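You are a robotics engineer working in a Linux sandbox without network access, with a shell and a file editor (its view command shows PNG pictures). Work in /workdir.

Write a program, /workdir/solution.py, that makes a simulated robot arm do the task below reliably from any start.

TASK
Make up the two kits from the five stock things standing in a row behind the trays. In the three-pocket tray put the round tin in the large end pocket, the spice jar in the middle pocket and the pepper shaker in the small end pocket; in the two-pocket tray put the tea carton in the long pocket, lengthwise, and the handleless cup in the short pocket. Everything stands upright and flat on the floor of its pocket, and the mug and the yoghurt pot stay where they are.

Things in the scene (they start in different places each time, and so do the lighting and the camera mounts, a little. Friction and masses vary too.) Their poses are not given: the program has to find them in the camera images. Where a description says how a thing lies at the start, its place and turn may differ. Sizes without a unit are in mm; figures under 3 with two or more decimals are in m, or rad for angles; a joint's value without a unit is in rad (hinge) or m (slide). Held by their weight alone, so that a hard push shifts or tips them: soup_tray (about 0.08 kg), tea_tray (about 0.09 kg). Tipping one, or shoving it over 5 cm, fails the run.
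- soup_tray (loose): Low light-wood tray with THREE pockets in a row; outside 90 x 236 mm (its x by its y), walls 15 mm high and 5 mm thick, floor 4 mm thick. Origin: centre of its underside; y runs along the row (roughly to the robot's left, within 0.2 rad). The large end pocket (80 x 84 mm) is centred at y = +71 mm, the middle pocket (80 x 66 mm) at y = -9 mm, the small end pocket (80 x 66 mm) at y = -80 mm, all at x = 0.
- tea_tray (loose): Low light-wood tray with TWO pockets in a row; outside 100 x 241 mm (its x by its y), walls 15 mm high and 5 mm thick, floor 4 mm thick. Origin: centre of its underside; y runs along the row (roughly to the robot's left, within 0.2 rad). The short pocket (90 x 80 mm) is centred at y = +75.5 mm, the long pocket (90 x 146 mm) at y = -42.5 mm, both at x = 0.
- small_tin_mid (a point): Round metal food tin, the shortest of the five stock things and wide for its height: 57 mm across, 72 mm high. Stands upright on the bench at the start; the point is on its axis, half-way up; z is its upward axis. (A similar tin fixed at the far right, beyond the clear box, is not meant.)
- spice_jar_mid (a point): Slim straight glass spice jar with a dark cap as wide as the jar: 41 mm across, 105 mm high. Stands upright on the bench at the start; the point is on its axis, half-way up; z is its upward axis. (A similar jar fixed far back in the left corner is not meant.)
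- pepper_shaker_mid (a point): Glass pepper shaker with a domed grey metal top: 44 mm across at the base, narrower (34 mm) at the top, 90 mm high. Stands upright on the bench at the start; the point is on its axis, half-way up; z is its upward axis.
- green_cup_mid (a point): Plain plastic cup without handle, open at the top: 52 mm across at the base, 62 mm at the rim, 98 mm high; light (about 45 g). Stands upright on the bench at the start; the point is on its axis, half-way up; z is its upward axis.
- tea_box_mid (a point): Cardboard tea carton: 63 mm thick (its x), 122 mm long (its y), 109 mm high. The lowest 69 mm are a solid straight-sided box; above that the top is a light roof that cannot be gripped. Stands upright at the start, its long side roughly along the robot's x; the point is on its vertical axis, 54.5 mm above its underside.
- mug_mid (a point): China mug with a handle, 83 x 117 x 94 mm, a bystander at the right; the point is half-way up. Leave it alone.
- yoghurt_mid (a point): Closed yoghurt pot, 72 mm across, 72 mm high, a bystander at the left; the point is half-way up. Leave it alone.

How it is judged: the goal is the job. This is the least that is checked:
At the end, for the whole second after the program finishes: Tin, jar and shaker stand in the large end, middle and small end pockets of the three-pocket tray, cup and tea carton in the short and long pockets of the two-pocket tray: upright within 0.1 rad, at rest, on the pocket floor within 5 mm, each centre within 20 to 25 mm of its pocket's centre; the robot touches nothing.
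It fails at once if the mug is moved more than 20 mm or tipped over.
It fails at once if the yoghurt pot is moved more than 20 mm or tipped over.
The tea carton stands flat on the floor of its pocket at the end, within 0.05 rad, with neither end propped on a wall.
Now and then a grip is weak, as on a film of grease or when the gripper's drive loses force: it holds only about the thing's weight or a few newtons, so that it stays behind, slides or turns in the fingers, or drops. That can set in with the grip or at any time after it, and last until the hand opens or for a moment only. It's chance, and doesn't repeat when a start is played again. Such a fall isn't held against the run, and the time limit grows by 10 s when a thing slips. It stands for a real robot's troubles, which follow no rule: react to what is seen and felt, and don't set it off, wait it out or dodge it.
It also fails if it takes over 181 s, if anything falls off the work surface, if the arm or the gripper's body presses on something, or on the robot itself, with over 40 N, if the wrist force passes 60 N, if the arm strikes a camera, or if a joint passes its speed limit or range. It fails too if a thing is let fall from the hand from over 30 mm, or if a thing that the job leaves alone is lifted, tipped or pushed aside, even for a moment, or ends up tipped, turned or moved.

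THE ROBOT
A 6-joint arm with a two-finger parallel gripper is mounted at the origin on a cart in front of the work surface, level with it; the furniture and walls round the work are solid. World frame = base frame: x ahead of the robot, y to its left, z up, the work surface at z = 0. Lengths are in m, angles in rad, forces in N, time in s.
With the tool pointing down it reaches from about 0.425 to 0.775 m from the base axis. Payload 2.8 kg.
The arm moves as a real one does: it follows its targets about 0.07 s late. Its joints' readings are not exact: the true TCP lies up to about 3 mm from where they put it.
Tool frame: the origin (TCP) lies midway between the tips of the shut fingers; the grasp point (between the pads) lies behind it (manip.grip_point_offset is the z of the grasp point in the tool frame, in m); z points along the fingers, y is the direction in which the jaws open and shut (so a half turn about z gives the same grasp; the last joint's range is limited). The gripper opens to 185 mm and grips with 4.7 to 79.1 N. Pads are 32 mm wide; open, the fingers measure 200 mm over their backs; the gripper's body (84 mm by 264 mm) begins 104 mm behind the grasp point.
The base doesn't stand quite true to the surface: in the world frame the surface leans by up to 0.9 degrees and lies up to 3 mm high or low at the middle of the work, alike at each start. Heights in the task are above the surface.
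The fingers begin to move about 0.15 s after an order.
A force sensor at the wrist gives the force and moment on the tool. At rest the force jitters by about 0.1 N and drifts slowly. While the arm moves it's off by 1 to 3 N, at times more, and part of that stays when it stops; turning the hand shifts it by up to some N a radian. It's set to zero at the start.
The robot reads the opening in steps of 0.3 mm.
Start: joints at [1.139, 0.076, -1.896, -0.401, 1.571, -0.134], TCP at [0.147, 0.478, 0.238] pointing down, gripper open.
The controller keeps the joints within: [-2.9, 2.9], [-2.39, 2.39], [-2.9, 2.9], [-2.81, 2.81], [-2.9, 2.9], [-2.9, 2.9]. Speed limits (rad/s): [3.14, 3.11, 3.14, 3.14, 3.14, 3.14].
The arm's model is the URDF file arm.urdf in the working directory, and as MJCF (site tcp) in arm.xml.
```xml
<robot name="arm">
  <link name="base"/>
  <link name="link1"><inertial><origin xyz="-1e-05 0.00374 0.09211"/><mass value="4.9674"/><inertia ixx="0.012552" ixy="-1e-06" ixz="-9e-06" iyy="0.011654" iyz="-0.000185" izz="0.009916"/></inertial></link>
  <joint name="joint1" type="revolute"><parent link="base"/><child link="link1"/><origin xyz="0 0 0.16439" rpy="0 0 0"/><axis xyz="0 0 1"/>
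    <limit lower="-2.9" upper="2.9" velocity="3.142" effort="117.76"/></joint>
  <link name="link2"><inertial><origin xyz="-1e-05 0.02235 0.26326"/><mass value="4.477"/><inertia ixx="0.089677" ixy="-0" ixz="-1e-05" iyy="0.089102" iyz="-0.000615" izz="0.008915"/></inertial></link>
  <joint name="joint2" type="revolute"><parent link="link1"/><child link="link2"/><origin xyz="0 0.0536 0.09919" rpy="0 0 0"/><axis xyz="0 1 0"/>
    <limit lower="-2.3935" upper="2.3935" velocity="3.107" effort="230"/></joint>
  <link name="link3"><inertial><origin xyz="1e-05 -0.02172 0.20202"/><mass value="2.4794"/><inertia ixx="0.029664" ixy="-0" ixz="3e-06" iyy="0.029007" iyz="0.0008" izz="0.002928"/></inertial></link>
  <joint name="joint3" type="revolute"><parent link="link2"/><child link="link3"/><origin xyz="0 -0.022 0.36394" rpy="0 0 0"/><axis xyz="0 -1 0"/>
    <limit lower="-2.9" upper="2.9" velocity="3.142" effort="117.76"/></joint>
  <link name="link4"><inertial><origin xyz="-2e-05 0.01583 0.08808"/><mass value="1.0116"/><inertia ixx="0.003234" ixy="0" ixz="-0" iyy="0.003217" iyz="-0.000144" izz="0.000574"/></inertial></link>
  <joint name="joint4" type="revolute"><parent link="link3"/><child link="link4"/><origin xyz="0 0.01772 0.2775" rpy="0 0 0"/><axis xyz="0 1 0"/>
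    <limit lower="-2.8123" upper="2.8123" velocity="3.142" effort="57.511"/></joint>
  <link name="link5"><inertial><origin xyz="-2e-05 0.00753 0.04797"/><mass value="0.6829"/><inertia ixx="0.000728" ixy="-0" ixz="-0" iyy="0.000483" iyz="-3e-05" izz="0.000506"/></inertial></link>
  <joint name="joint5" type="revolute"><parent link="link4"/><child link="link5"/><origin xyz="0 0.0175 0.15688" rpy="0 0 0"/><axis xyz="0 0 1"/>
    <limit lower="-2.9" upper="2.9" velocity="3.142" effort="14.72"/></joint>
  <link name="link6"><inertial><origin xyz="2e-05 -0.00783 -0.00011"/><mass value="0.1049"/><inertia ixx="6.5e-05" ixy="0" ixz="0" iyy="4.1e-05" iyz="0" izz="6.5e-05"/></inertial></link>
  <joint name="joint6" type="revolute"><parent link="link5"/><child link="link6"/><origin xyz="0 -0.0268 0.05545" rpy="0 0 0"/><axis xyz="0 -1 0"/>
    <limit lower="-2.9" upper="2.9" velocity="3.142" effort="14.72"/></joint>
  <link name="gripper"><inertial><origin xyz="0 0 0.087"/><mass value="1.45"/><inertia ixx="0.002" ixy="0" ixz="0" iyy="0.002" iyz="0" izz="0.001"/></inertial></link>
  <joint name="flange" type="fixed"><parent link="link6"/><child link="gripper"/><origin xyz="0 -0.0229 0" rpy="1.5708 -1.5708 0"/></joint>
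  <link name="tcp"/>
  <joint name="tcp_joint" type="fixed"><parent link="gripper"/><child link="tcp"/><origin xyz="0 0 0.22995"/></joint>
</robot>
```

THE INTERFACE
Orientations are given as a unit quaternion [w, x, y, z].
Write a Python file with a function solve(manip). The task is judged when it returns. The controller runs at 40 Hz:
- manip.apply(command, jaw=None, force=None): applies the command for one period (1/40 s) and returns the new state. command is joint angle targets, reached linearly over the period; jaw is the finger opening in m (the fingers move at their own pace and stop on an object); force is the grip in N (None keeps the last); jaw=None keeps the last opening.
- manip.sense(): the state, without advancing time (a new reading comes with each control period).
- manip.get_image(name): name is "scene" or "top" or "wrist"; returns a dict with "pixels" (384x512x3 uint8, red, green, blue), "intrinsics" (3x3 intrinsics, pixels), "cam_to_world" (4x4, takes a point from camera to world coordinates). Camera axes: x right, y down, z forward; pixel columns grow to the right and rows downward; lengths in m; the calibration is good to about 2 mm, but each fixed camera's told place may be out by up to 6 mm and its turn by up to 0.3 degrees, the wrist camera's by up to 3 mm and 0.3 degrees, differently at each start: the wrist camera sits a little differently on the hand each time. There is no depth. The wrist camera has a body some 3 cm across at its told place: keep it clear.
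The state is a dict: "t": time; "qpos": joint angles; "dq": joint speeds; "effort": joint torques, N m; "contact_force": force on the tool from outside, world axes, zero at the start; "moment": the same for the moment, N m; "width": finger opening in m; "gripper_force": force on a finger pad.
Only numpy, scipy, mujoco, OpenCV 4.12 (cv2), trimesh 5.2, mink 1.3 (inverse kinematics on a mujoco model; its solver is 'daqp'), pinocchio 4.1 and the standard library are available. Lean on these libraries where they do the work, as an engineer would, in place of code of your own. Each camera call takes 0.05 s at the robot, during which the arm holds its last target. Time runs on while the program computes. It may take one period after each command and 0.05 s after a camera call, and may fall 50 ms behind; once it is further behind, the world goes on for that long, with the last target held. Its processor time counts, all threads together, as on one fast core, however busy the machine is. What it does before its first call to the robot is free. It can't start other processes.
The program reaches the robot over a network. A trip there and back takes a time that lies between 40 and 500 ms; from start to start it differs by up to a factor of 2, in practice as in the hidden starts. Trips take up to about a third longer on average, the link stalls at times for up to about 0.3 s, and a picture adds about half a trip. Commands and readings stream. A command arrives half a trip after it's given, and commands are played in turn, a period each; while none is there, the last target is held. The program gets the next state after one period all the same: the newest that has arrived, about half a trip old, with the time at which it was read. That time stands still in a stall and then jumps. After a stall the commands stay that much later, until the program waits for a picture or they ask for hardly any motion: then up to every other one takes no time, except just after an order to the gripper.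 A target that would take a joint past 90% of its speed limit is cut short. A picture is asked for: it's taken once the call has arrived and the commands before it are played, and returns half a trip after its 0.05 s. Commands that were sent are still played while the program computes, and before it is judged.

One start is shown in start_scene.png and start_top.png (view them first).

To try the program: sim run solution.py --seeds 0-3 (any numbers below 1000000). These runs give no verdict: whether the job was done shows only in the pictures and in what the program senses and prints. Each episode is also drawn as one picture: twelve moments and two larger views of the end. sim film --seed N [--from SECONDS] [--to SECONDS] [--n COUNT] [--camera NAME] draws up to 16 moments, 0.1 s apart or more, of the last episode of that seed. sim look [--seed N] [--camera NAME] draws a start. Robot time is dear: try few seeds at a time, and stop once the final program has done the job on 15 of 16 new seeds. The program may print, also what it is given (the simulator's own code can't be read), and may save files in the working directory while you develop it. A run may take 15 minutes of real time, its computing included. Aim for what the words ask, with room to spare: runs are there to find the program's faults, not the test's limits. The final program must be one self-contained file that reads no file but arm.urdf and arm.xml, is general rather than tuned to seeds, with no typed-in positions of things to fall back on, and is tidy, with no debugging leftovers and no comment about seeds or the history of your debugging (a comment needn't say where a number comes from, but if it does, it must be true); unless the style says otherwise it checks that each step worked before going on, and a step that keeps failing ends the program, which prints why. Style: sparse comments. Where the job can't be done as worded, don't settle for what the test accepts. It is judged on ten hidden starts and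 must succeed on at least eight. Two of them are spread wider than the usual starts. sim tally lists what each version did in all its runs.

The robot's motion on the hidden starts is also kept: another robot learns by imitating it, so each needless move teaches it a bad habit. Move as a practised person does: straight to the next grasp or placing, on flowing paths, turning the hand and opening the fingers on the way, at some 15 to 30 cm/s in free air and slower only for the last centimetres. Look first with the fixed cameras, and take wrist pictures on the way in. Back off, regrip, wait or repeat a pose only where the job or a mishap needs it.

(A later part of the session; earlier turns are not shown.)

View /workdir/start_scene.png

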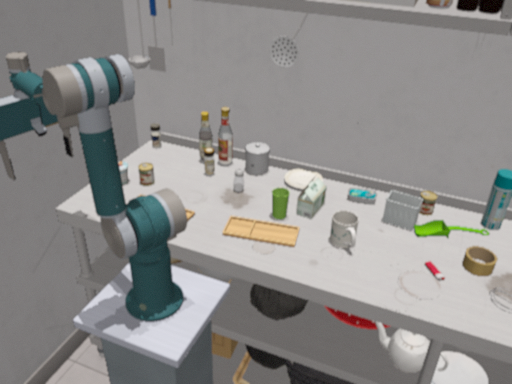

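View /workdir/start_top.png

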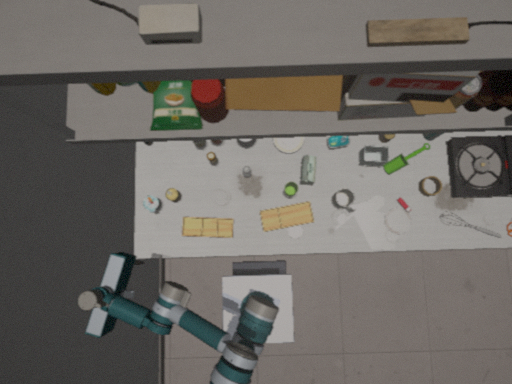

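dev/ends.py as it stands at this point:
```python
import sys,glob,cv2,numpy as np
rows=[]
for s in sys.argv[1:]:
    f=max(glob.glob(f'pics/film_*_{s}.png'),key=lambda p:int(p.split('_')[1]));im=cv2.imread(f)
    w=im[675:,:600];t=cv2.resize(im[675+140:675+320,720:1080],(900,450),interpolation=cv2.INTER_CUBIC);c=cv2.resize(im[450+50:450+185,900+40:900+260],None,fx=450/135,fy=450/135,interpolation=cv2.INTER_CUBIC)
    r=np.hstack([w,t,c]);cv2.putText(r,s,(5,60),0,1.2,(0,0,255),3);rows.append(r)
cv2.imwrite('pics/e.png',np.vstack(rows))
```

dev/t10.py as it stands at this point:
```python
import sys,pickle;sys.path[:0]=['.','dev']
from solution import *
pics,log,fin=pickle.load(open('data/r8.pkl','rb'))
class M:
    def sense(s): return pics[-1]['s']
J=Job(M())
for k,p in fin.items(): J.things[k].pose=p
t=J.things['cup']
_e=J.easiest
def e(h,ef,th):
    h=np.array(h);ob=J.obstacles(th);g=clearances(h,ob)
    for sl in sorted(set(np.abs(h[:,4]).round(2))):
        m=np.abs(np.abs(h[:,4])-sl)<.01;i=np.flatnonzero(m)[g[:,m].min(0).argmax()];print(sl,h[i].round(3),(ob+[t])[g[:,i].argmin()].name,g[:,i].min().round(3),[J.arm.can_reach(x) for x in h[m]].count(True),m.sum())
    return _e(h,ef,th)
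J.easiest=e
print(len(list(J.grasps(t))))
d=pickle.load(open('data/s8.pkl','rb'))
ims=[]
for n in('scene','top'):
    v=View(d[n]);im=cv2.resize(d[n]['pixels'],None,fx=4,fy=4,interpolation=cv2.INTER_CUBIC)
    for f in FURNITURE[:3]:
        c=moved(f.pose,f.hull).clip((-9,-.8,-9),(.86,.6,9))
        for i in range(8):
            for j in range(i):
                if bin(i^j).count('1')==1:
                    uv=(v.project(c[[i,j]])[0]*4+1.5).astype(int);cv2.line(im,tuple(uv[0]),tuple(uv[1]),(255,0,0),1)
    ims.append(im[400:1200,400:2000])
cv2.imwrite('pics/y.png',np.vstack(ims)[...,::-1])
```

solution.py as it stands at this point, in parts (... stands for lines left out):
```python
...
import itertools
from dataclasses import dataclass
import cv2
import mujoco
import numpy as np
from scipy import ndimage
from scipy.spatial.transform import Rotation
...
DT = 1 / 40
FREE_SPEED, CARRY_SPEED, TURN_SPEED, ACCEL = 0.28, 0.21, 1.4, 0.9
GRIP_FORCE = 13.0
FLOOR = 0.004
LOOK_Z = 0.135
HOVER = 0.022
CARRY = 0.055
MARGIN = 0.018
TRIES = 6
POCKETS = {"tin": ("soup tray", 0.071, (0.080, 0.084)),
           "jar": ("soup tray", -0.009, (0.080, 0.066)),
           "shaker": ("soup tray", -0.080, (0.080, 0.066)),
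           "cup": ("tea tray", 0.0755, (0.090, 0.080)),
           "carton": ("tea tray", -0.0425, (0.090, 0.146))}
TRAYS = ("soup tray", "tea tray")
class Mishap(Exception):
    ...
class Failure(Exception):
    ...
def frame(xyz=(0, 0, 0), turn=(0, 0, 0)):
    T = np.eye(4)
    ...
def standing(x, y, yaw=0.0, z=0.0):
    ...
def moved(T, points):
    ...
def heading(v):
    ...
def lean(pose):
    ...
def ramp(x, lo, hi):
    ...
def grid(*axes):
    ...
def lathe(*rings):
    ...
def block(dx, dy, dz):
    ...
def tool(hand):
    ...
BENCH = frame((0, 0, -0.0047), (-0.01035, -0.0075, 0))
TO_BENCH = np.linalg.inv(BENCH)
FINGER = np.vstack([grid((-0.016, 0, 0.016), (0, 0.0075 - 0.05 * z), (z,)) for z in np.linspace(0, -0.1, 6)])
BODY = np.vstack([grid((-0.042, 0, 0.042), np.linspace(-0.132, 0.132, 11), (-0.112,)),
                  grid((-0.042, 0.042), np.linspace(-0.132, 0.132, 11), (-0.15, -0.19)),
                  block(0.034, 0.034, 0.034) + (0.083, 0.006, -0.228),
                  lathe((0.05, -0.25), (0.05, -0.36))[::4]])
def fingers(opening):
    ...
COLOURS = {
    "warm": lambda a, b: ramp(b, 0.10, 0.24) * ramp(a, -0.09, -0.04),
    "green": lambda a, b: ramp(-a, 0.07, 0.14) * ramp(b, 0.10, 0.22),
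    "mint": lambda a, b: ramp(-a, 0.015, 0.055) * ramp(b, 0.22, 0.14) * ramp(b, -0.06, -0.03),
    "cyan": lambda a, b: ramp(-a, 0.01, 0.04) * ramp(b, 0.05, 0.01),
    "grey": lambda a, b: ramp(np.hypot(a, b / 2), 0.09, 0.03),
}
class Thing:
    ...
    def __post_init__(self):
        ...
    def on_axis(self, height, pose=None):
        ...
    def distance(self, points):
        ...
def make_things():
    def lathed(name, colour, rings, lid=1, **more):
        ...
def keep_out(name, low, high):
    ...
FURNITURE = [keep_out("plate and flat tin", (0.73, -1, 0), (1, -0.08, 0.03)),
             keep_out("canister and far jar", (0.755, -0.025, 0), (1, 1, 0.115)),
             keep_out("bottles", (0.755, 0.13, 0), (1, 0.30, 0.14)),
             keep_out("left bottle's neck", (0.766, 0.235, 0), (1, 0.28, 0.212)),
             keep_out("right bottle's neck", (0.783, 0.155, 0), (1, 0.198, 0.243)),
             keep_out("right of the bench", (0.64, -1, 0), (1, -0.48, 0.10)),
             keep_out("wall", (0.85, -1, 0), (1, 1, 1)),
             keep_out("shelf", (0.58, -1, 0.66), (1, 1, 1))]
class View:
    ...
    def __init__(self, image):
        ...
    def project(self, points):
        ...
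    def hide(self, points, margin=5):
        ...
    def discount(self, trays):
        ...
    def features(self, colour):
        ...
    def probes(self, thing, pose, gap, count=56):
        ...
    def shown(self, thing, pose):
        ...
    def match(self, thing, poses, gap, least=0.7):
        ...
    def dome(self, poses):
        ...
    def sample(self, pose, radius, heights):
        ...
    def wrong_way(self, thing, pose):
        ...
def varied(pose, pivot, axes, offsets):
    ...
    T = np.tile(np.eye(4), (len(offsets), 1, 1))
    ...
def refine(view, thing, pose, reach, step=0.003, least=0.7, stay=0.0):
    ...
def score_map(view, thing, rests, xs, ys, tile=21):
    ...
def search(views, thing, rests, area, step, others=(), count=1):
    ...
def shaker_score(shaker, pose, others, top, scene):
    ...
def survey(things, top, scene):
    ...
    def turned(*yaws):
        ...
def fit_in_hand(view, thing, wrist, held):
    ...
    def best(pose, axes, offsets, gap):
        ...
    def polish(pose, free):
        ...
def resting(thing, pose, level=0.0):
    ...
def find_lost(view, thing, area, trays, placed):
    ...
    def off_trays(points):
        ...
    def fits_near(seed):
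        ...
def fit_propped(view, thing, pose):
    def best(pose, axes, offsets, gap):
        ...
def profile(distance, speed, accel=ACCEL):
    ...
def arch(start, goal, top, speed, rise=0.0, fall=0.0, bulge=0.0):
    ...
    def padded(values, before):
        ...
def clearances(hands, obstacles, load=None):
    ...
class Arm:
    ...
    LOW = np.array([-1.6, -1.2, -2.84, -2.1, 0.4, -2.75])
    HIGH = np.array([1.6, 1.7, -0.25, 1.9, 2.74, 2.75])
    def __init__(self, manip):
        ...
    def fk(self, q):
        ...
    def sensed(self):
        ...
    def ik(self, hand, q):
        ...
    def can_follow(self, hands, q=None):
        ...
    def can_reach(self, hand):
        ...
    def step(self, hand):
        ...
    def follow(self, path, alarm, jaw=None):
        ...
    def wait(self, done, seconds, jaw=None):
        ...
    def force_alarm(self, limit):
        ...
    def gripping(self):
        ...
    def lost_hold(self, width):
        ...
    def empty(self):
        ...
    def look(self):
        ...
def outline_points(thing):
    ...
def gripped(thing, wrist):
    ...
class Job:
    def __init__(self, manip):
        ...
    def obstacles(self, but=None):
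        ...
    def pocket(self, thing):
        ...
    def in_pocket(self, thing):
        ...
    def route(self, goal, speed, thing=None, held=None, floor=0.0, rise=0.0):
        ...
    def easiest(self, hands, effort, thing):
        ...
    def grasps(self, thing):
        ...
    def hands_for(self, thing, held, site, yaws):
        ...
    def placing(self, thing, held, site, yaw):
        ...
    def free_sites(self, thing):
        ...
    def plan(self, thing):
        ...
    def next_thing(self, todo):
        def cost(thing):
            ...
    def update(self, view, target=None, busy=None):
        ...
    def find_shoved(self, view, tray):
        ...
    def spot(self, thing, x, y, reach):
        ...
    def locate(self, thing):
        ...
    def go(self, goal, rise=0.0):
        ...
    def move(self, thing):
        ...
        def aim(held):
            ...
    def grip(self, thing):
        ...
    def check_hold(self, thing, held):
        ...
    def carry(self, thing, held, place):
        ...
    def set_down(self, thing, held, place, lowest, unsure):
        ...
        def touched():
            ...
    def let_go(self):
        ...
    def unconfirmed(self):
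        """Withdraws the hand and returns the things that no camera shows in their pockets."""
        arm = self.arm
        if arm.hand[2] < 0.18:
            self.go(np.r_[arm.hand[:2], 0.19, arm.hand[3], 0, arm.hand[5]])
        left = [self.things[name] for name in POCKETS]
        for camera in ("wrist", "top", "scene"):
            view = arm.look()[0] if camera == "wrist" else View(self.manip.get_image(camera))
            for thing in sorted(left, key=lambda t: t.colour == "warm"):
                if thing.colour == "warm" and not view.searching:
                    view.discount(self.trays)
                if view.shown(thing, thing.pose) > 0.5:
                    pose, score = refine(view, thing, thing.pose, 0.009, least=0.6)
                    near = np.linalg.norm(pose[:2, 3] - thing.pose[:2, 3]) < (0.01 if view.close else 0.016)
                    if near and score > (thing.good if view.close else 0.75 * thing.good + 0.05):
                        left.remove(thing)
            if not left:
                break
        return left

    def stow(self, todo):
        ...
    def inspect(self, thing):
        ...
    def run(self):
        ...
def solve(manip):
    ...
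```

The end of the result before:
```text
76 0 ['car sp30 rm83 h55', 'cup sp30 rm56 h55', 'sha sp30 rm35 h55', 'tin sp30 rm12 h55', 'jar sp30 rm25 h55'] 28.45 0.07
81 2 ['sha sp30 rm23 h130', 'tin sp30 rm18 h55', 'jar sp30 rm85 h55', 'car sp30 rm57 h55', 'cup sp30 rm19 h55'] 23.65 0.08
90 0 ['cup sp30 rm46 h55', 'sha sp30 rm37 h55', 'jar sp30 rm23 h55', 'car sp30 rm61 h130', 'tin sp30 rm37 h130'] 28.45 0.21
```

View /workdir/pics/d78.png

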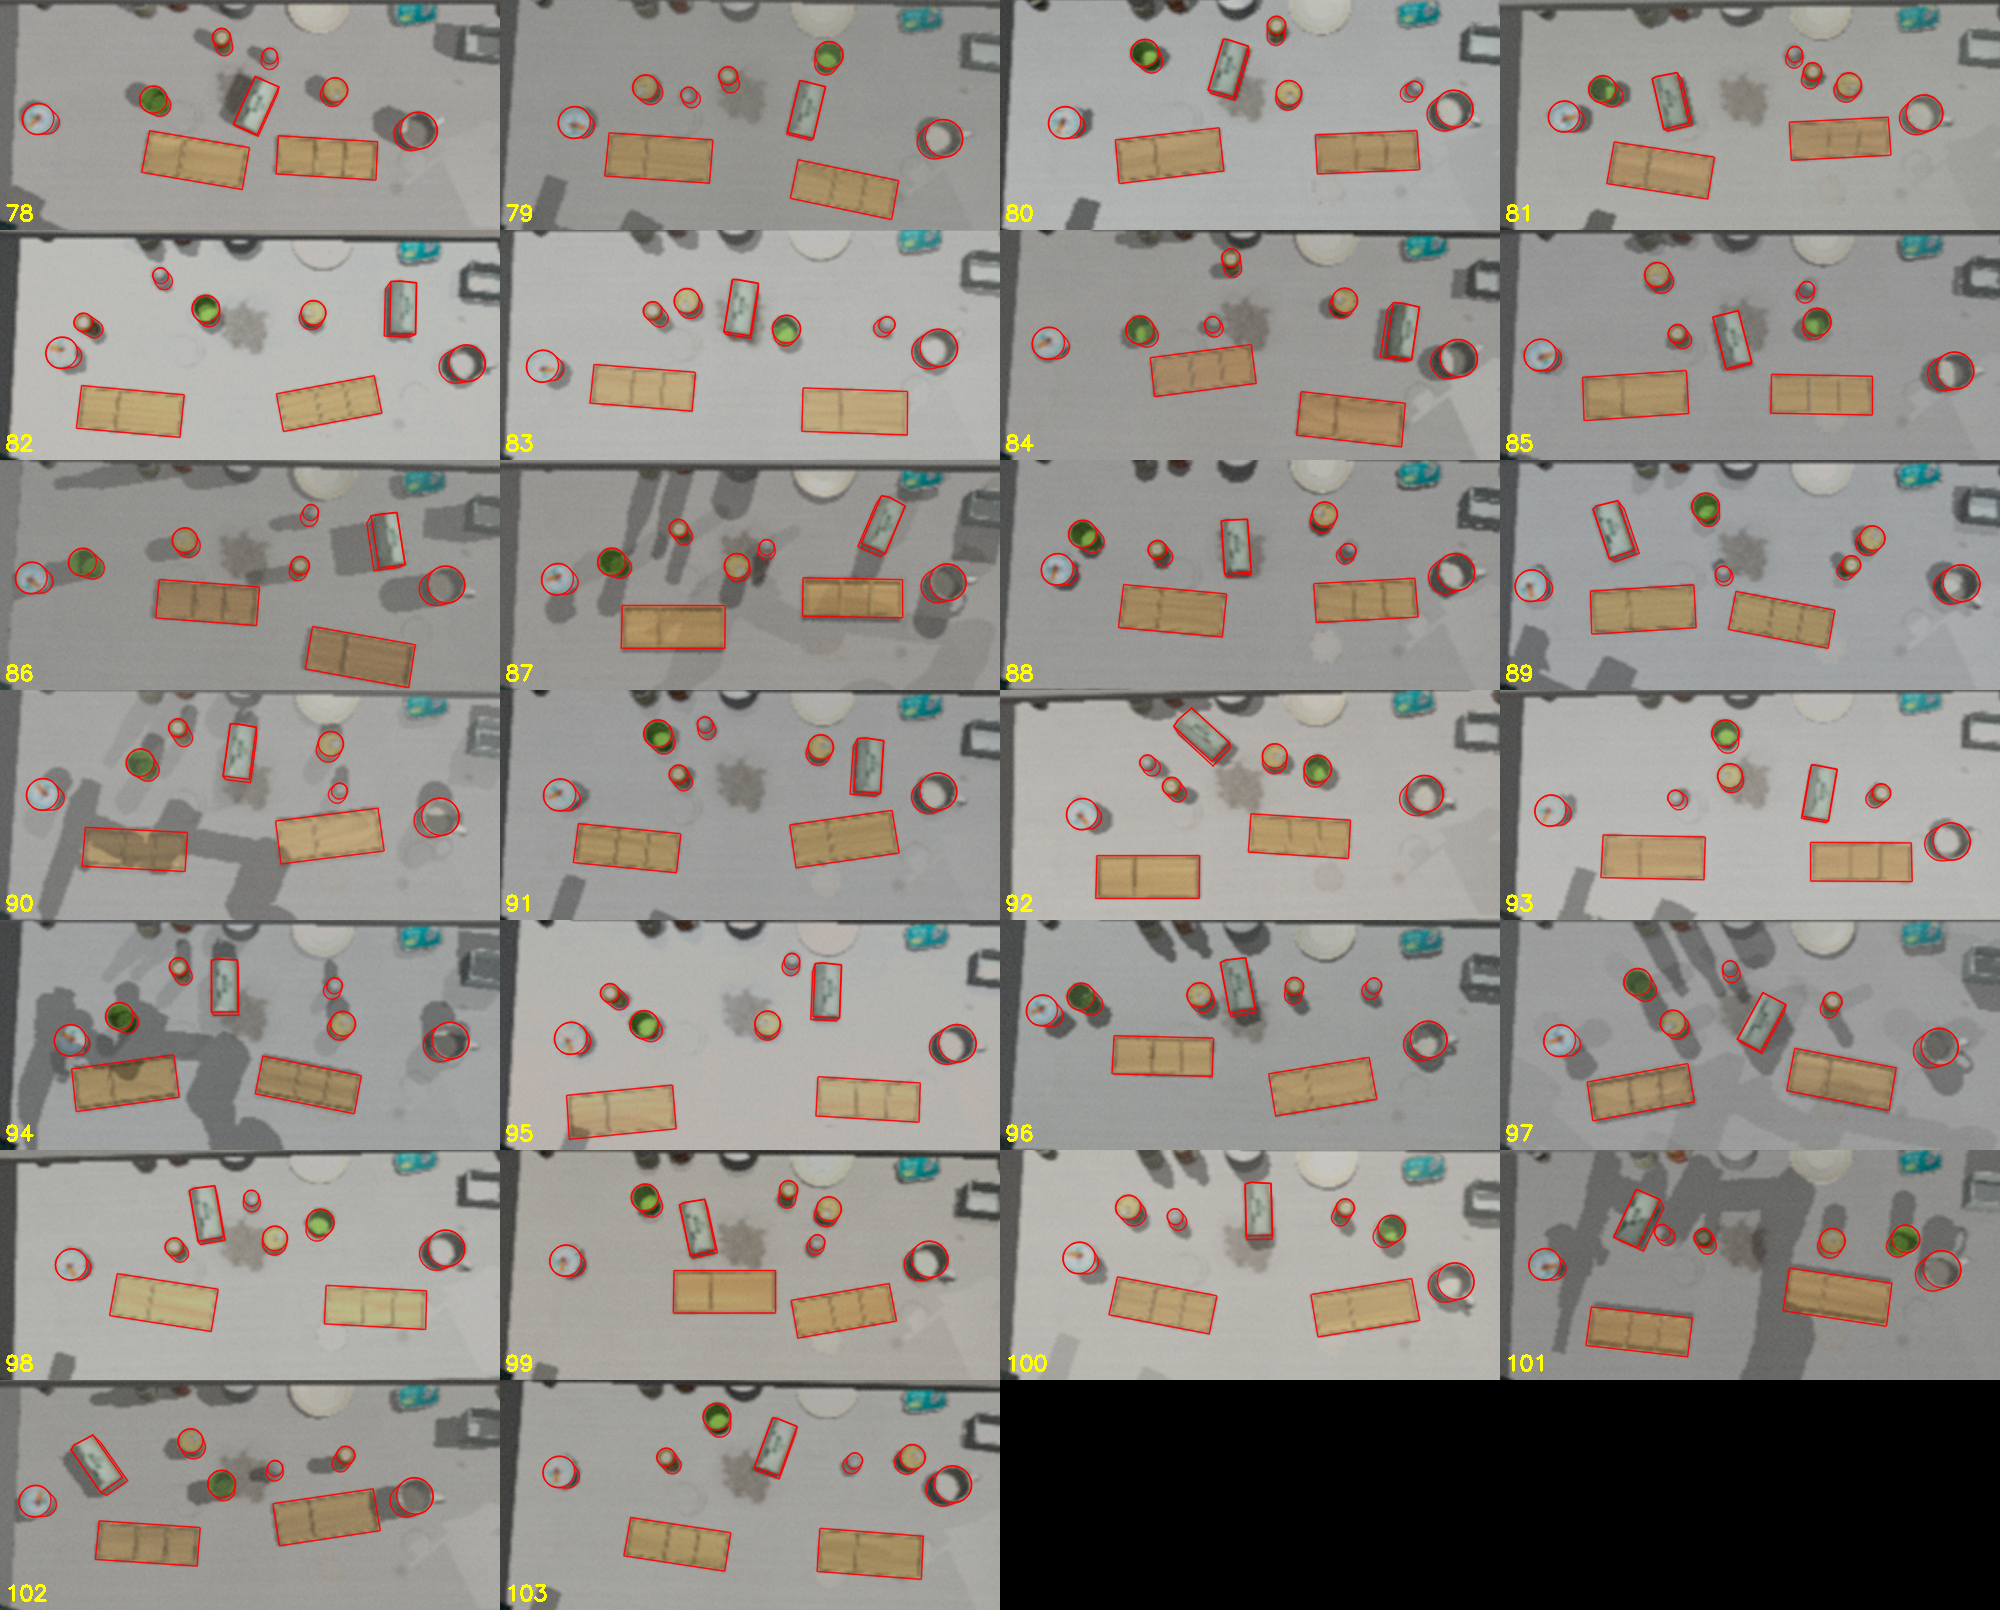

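```bash
cd /workdir && export OMP_NUM_THREADS=1 && cat > dev/t21.py <<'E'
import sys,pickle;sys.path[:0]=['.','dev']
from solution import *
d=pickle.load(open('data/s76.pkl','rb'))
class M:
    def sense(s): return d['s']
J=Job(M());survey(J.things,View(d['top']),View(d['scene']))
for k in POCKETS: J.things[k].pose=standing(.3,-.9)
for k in POCKETS:
    t=J.things[k];print(k)
    for x in ((.725,.71,.695,.68) if t.round else (.69,.675,.66)):
        o=''
        for y in np.arange(.4,-.41,-.02):
            t.pose=standing(x,y,0 if t.round else np.pi/2)
            try: J.plan(t);o+='.'
            except Mishap: o+='X' if np.hypot(x,y)<.775 else 'r'
        print(' ',x,o)
    t.pose=standing(.3,-.9)
E
python dev/t21.py; cat > dev/t22.py <<'E'
import sys,pickle,glob;sys.path[:0]=['.','dev']
from solution import *
for f in sorted(glob.glob('data/r*.pkl')):
    pics=pickle.load(open(f,'rb'))[0];ends=[p for p in pics[2:] if p['name']=='top']
    if not ends: continue
    th=make_things()
    for k,q in ends[0]['poses'].items(): th[k].pose=q
    o=[]
    for k in('tin','jar'):
      for p in (ends[0],pics[0]):
        v=View(p);v.discount([th[k] for k in TRAYS]);t=th[k];q,sc=refine(v,t,t.pose,.009,least=.6)
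        lid=v.sample(t.pose,.008,(t.size[2],))[0];o.append(f'{k} {sc:.2f} {lid[1:].round(2)}')
    print(f,' | '.join(o))
E
python dev/t22.py
```

```text
tin
  0.725 ......rXXXXXXX...........................
  0.71 ............XX...........................
  0.695 .........................................
  0.68 .........................................
jar
  0.725 ......rXXX...............................
  0.71 .........................................
  0.695 .........................................
  0.68 .........................................
shaker
  0.725 ......rXXX...............................
  0.71 .........................................
  0.695 .........................................
  0.68 .........................................
cup
  0.725 ......rXXXXX.............................
  0.71 .........................................
  0.695 .........................................
  0.68 .........................................
carton
  0.69 .........................................
  0.675 .........................................
  0.66 .........................................
data/r0.pkl tin 0.88 [0.08 0.35] | tin 0.88 [0.08 0.35] | jar 0.77 [0.11 0.31] | jar 0.89 [0.11 0.32]
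data/r100.pkl tin 0.50 [-0.01  0.01] | tin 0.14 [0.13 0.33] | jar 0.70 [0.02 0.07] | jar 0.11 [0.13 0.33]
data/r11.pkl tin 0.00 [0. 0.] | tin 0.00 [0. 0.] | jar 0.00 [0. 0.] | jar 0.00 [0. 0.]
data/r12.pkl tin 0.61 [-0.27 -0.19] | tin 0.12 [0.17 0.39] | jar 0.78 [0.02 0.08] | jar 0.12 [0.17 0.4 ]
data/r16.pkl tin 0.46 [0.06 0.32] | tin 0.13 [0.15 0.42] | jar 0.65 [0.1  0.27] | jar 0.12 [0.15 0.42]
data/r2.pkl tin 0.54 [-0.06 -0.06] | tin 0.15 [0.16 0.41] | jar 0.55 [0.12 0.37] | jar 0.13 [0.15 0.41]
data/r200.pkl tin 0.68 [0.07 0.28] | tin 0.13 [0.13 0.4 ] | jar 0.55 [0.03 0.1 ] | jar 0.12 [0.13 0.4 ]
data/r205.pkl tin 0.37 [0.07 0.3 ] | tin 0.14 [0.19 0.42] | jar 0.27 [0.07 0.23] | jar 0.12 [0.19 0.42]
data/r206.pkl tin 0.61 [0.05 0.2 ] | tin 0.14 [0.14 0.34] | jar 0.18 [0.04 0.14] | jar 0.12 [0.13 0.34]
data/r21.pkl tin 0.53 [0.08 0.31] | tin 0.14 [0.17 0.33] | jar 0.29 [0.13 0.33] | jar 0.12 [0.17 0.34]
data/r3.pkl tin 0.43 [0.07 0.33] | tin 0.13 [0.15 0.36] | jar 0.46 [0.12 0.35] | jar 0.12 [0.15 0.36]
data/r52.pkl tin 0.75 [0.08 0.35] | tin 0.14 [0.15 0.41] | jar 0.76 [-0.21 -0.16] | jar 0.14 [0.15 0.41]
```

```bash
cd /workdir && export OMP_NUM_THREADS=1 && python - <<'E'
s=open('solution.py').read()
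a="score > (thing.good if view.close else 0.75 * thing.good + 0.05):"
assert a in s
s=s.replace(a,'score > (thing.good if view.close else 0.44 if thing.colour == "grey" else 0.26):')
open('solution.py','w').write(s)
E
cat > dev/t23.py <<'E'
import sys,pickle,importlib.util;sys.path[:0]=['.','dev']
import numpy as np, solution as N, solution_v10 as O
# lying things in logged wrist pictures: old and new code should agree
n=0
for f in ('data/r7.pkl','data/r8.pkl'):
    for p in pickle.load(open(f,'rb'))[0]:
        if p['name']!='wrist': continue
        for k in N.POCKETS:
            q=p['poses'][k]
            if q is None or N.lean(q)<1 or N.View(p).shown(N.make_things()[k],q)<.9: continue
            r=[]
            for S in(O,N):
                th=S.make_things()
                for j,x in p['poses'].items(): th[j].pose=x
                x,y,_=th[k].on_axis(th[k].size[2]/2);pose,sc=S.find_lost(S.View(p),th[k],(x-.05,x+.05,y-.05,y+.05),[th[j] for j in S.TRAYS],False);r.append((pose[:3,2].round(1).tolist(),round(float(sc),2)))
            print(f,k,r)
E
python dev/t23.py | head -20; awk 'length>120' solution.py; sed -n '/^def shaker_score/,/^def fit_in_hand/p' solution.py
```

```text
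data/r7.pkl tin [([1.0, -0.0, 0.0], 0.86), ([1.0, -0.0, 0.0], 0.86)]
data/r7.pkl tin [([0.0, 0.0, 1.0], 0.69), ([0.7, -0.7, 0.0], 0.71)]
data/r7.pkl jar [([-1.0, 0.1, 0.0], 0.8), ([-1.0, 0.1, 0.0], 0.8)]
data/r7.pkl jar [([-0.1, -1.0, 0.0], 0.69), ([-0.1, -1.0, 0.0], 0.69)]
data/r7.pkl shaker [([0.0, 0.0, 1.0], 0.47), ([0.0, 0.0, 1.0], 0.47)]
data/r7.pkl jar [([-0.4, -0.9, 0.0], 0.63), ([-0.4, -0.9, 0.0], 0.63)]
data/r7.pkl shaker [([0.0, 0.0, 1.0], 0.41), ([0.0, 0.0, 1.0], 0.41)]
data/r7.pkl jar [([0.1, -0.3, 1.0], 0.67), ([0.1, -0.3, 1.0], 0.67)]
data/r7.pkl jar [([-1.0, 0.0, -0.0], 0.65), ([-1.0, 0.0, -0.0], 0.65)]
data/r7.pkl jar [([-0.9, -0.4, 0.0], 0.66), ([-0.9, -0.4, 0.0], 0.66)]
data/r7.pkl jar [([-1.0, 0.1, 0.0], 0.73), ([-1.0, 0.1, 0.0], 0.73)]
data/r7.pkl jar [([-1.0, 0.1, 0.0], 0.79), ([-1.0, 0.1, 0.0], 0.79)]
data/r7.pkl jar [([-1.0, 0.1, 0.0], 0.74), ([-1.0, 0.1, 0.0], 0.74)]
data/r7.pkl jar [([-1.0, 0.1, 0.0], 0.72), ([-1.0, 0.1, 0.0], 0.72)]
data/r7.pkl jar [([-1.0, 0.1, 0.0], 0.76), ([-1.0, 0.1, 0.0], 0.76)]
data/r8.pkl shaker [([-0.2, 1.0, 0.0], 0.73), ([-0.2, 1.0, 0.0], 0.73)]
data/r8.pkl cup [([0.7, 0.7, 0.0], 0.65), ([0.7, 0.7, 0.0], 0.65)]
data/r8.pkl cup [([0.7, 0.7, 0.0], 0.63), ([0.7, 0.7, 0.0], 0.63)]
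data/r8.pkl cup [([0.7, 0.7, 0.0], 0.64), ([0.7, 0.7, 0.0], 0.64)]
data/r8.pkl cup [([0.7, 0.7, 0.0], 0.65), ([0.7, 0.7, 0.0], 0.65)]
def shaker_score(shaker, pose, others, top, scene):
    """Tells the shaker from shadows: by its outline in both views, its dark cap and its bluish glass."""
    scene.visible[:] = 1
    for other in others:
        nearer, farther = scene.project(np.array([other.pose[:3, 3], pose[:3, 3]]))[1]
        if nearer < farther:
            scene.hide(moved(other.pose, other.hull), 1)
    span = np.arange(-3, 4) * 0.003
    poses = varied(pose, pose, [0, 1], grid(span, span))
    sides = scene.match(shaker, poses, 0.004, least=0.5)
    side = poses[sides.argmax()]
    glass, glass_shown = scene.sample(side, 0.019, (0.015, 0.03, 0.045))
    cap, cap_shown = scene.sample(side, 0.017, (0.07,))
    cues = np.clip([(glass[0] - cap[0]) / 0.15, -(glass[2] + 0.006) / 0.01], -1, 1)
    crowded = min(other.distance(pose[None, :3, 3] + (0, 0, 0.01))[0] for other in others) < 0.032
    return (top.match(shaker, pose[None], 0.004)[0] + sides.max() - min(scene.shown(shaker, side), 0.5)
            + cues @ (0.15 * (glass_shown * cap_shown > 0), 0.25 * glass_shown) - 0.35 * crowded)


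def survey(things, top, scene):
    """Finds everything in the fixed cameras, the most distinct things first.

    Returns the other likely places of the last and least distinct, the shaker."""
    def turned(*yaws):
        return [standing(0, 0, yaw) for yaw in yaws]

    found = [things[name] for name in TRAYS]
    seeds = search([top], found[0], turned(-0.2, -0.1, 0, 0.1, 0.2), (0.28, 0.58, -0.42, 0.42), 0.01, count=12)
    first = seeds[0][0]
    second = next((p for p, _ in seeds if np.linalg.norm(p[:2, 3] - first[:2, 3]) > 0.2), first)
    fits = [[refine(top, tray, p, 0.012) for tray, p in zip(found, order)]
            for order in ((first, second), (second, first))]
    for tray, (pose, score) in zip(found, max(fits, key=lambda f: f[0][1] + f[1][1])):
        if score < tray.good or second is first:
            raise Failure(f"the {tray.name} is not to be seen")
        tray.pose = pose

    row = (0.44, 0.745, -0.46, 0.46)
    for name, views, rests, area, step in (
            ("cup", [top], turned(0), row, 0.006),
            ("carton", [top], turned(*np.pi / 2 + np.linspace(-1.1, 1.1, 11)), row, 0.008),
            ("yoghurt", [top], turned(0), (0.3, 0.7, 0.2, 0.56), 0.006),
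            ("tin", [top], turned(0), row, 0.004),
            ("jar", [top], turned(0), row, 0.004),
            ("mug", [top, scene], turned(0), (0.3, 0.68, -0.6, -0.2), 0.005)):
        thing = things[name]
        thing.pose, score = refine(top, thing, search(views, thing, rests, area, step, found)[0][0], 0.006, 0.002)
        if score < 0.2:
            raise Failure(f"the {name} is not to be seen")
        found.append(thing)
        top.hide(moved(thing.pose, thing.hull), 1)

    shaker = things["shaker"]
    poses = [pose for pose, _ in search([top, scene], shaker, turned(0), row, 0.004, found, count=16)]
    scores = np.array([shaker_score(shaker, pose, found[2:], top, scene) for pose in poses])
    first, *rivals = np.argsort(-scores)[:3]
    shaker.pose = poses[first]
    return [poses[i][:2, 3] for i in rivals if scores[i] > scores[first] - 0.2]


def fit_in_hand(view, thing, wrist, held):
```

```bash
cd /workdir && sed -i 's/        nearer, farther = scene.project/        other_depth, own_depth = scene.project/; s/        if nearer < farther:/        if other_depth < own_depth:/' solution.py && md5sum solution.py && sim run solution.py --seeds 300-303 && python dev/ends.py 300 301 302 303
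```

View /workdir/pics/e.png

```text
e52350a05b9ca084a5f92778750b6014  solution.py
seed 300: ran (45.22 s, 1.88 s of it while the program computed)
  peaks (forces smoothed over 0.04 s; joint_speed as a share of its limit): {'wrist_N': 12.93, 'joint_speed': 0.49}
  printed:
    The tin: it slipped out of the fingers.
    Both kits are made up.
seed 301: ran (46.1 s, 1.57 s of it while the program computed)
  peaks (forces smoothed over 0.04 s; joint_speed as a share of its limit): {'wrist_N': 12.31, 'joint_speed': 0.38}
  printed:
    Both kits are made up.
seed 302: ran (45.14 s, 1.07 s of it while the program computed)
  peaks (forces smoothed over 0.04 s; joint_speed as a share of its limit): {'wrist_N': 14.16, 'joint_speed': 0.55}
  printed:
    Both kits are made up.
seed 303: ran (37.8 s, 1.14 s of it while the program computed)
  peaks (forces smoothed over 0.04 s; joint_speed as a share of its limit): {'wrist_N': 16.74, 'joint_speed': 0.4}
  printed:
    Both kits are made up.
seed 300 drawn, picture: /workdir/pics/film_141_300.png
seed 301 drawn, picture: /workdir/pics/film_141_301.png
seed 302 drawn, picture: /workdir/pics/film_141_302.png
seed 303 drawn, picture: /workdir/pics/film_141_303.png
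4 run
```

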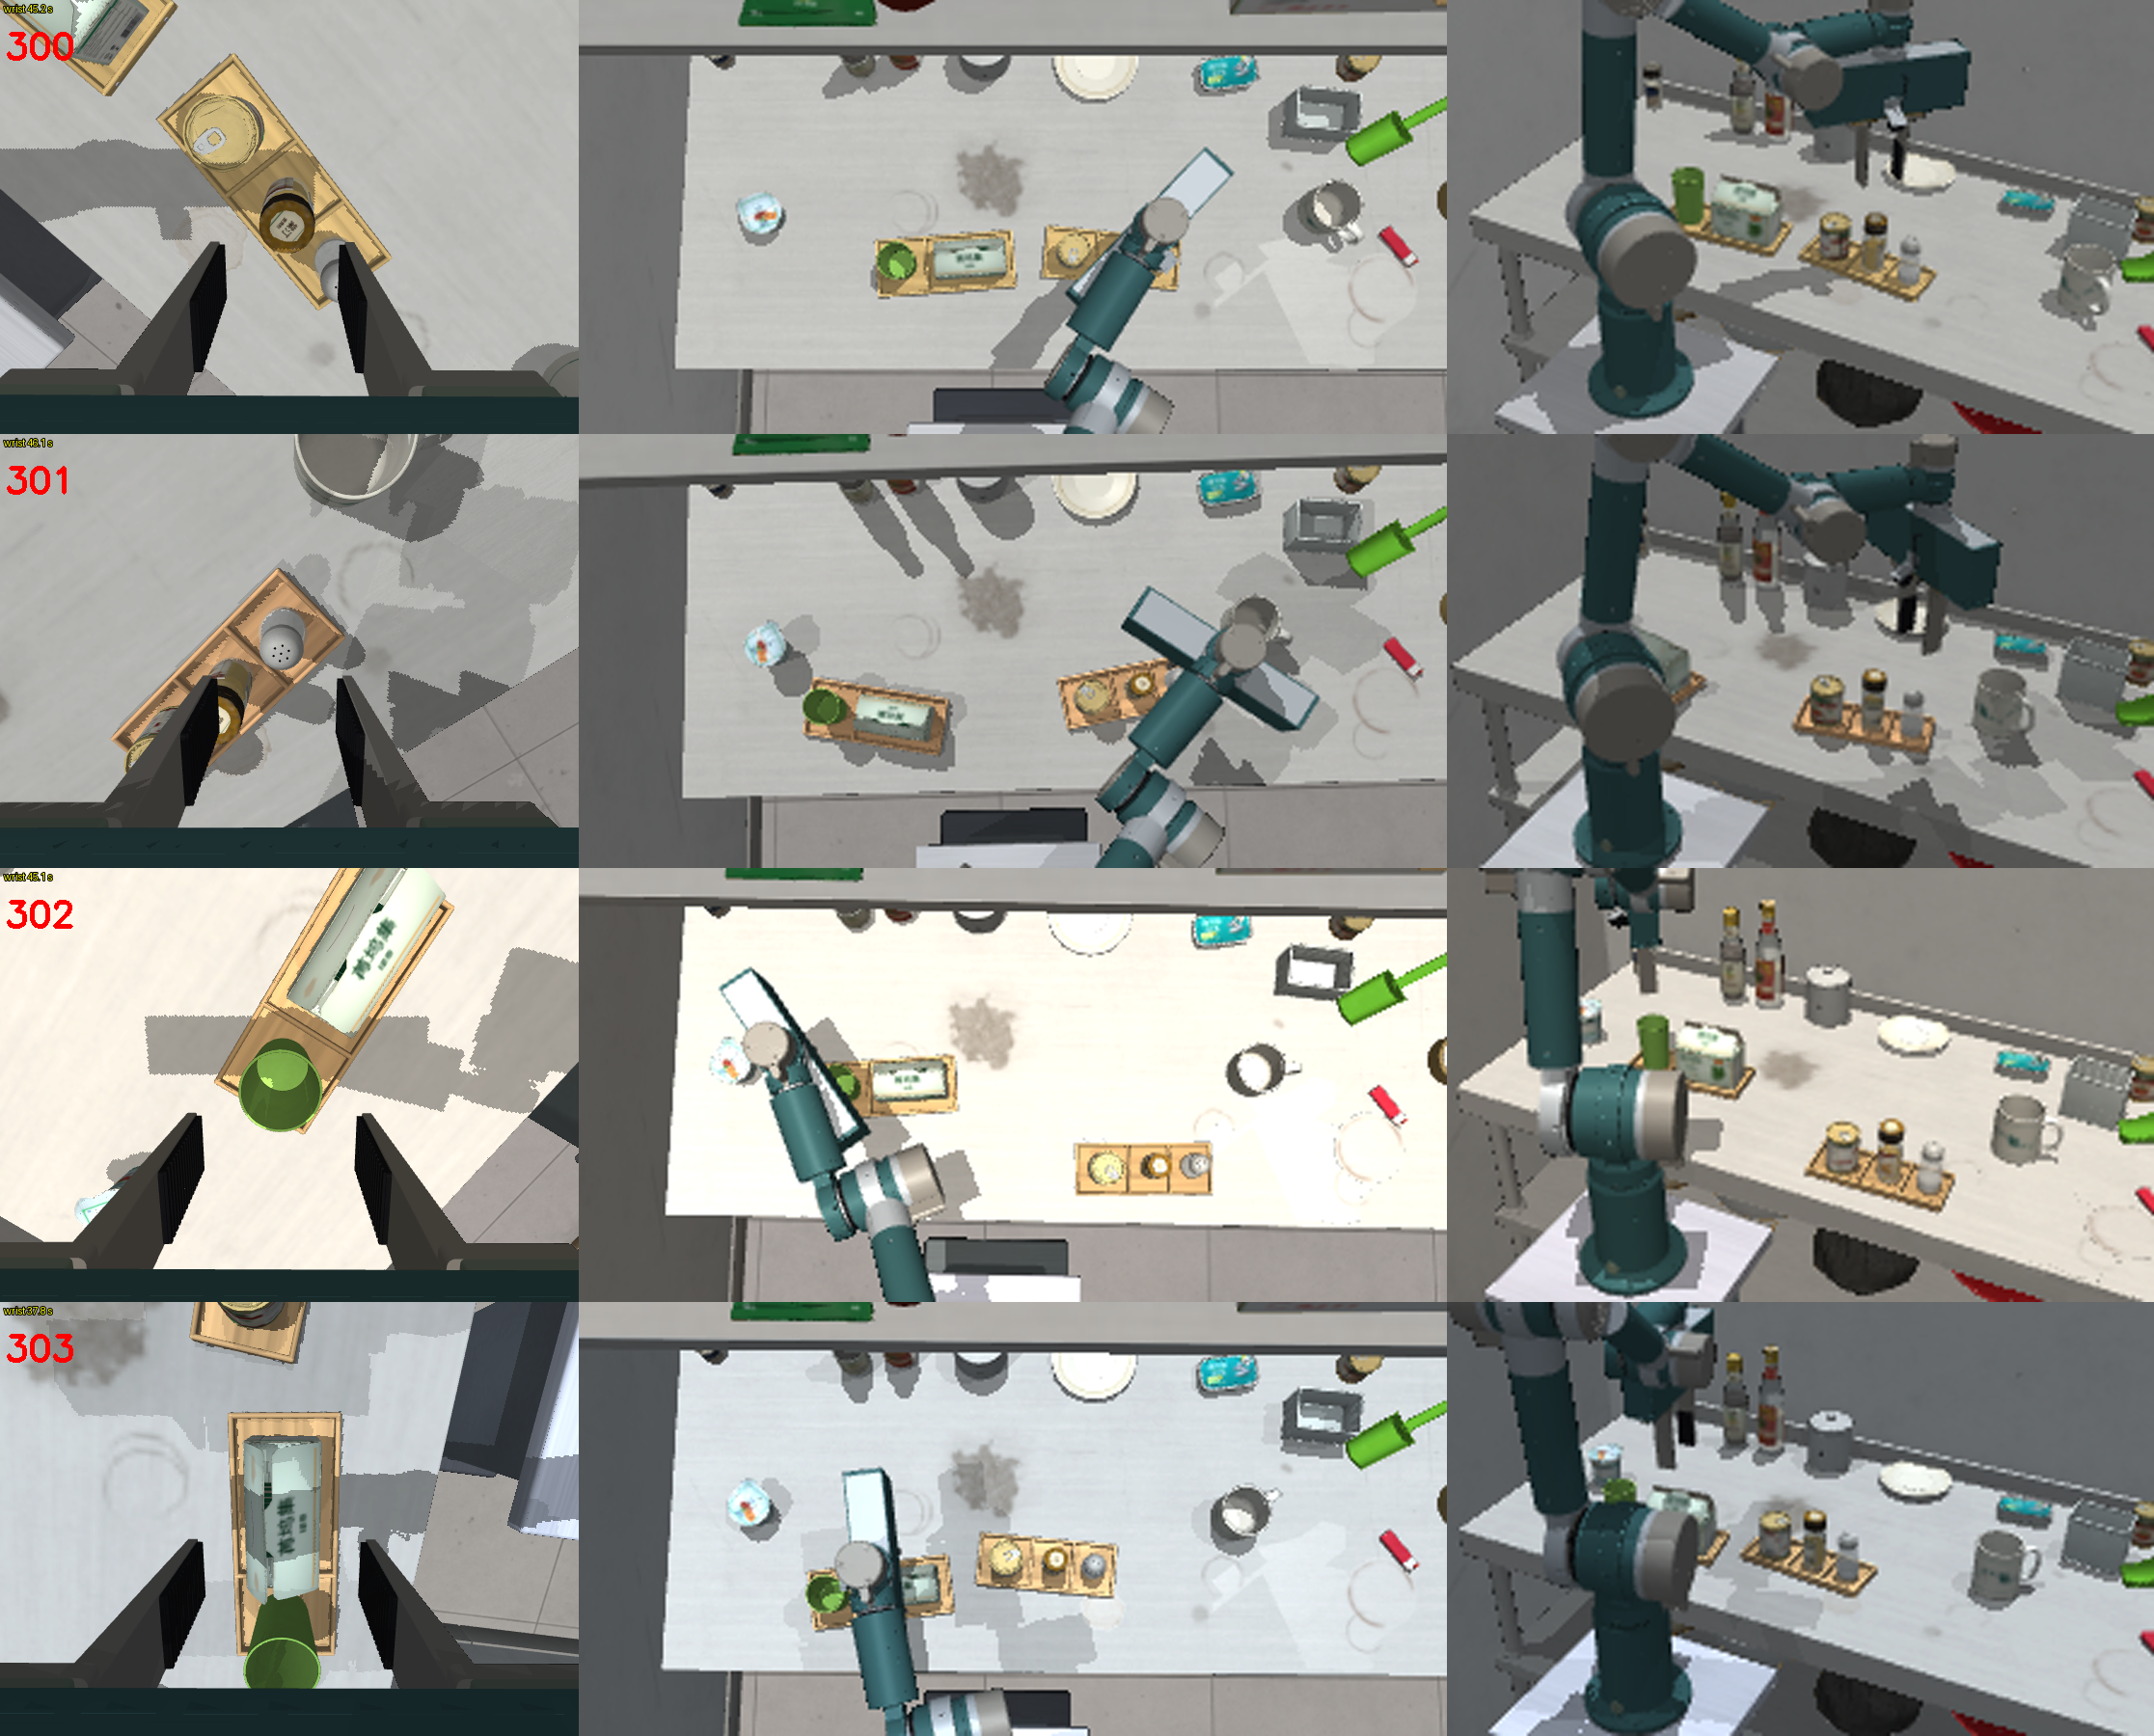

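```bash
cd /workdir && sim run solution.py --seeds 304-307 && python dev/ends.py 304 305 306 307
```

View /workdir/pics/e.png

```text
seed 304: ran (43.27 s, 1.33 s of it while the program computed)
  peaks (forces smoothed over 0.04 s; joint_speed as a share of its limit): {'wrist_N': 14.33, 'joint_speed': 0.58}
  printed:
    Both kits are made up.
seed 305: ran (49.28 s, 1.95 s of it while the program computed)
  peaks (forces smoothed over 0.04 s; joint_speed as a share of its limit): {'wrist_N': 14.01, 'joint_speed': 0.55}
  printed:
    The shaker: it slipped out of the fingers.
    Both kits are made up.
seed 306: ran (38.08 s, 1.23 s of it while the program computed)
  peaks (forces smoothed over 0.04 s; joint_speed as a share of its limit): {'wrist_N': 14.34, 'joint_speed': 0.52}
  printed:
    Both kits are made up.
seed 307: ran (52.62 s, 2.14 s of it while the program computed)
  peaks (forces smoothed over 0.04 s; joint_speed as a share of its limit): {'wrist_N': 13.17, 'joint_speed': 0.51}
  printed:
    The shaker: it is not where it was expected.
    The tin: it slipped out of the fingers.
    Both kits are made up.
seed 304 drawn, picture: /workdir/pics/film_145_304.png
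seed 305 drawn, picture: /workdir/pics/film_145_305.png
seed 306 drawn, picture: /workdir/pics/film_145_306.png
seed 307 drawn, picture: /workdir/pics/film_145_307.png
4 run
```

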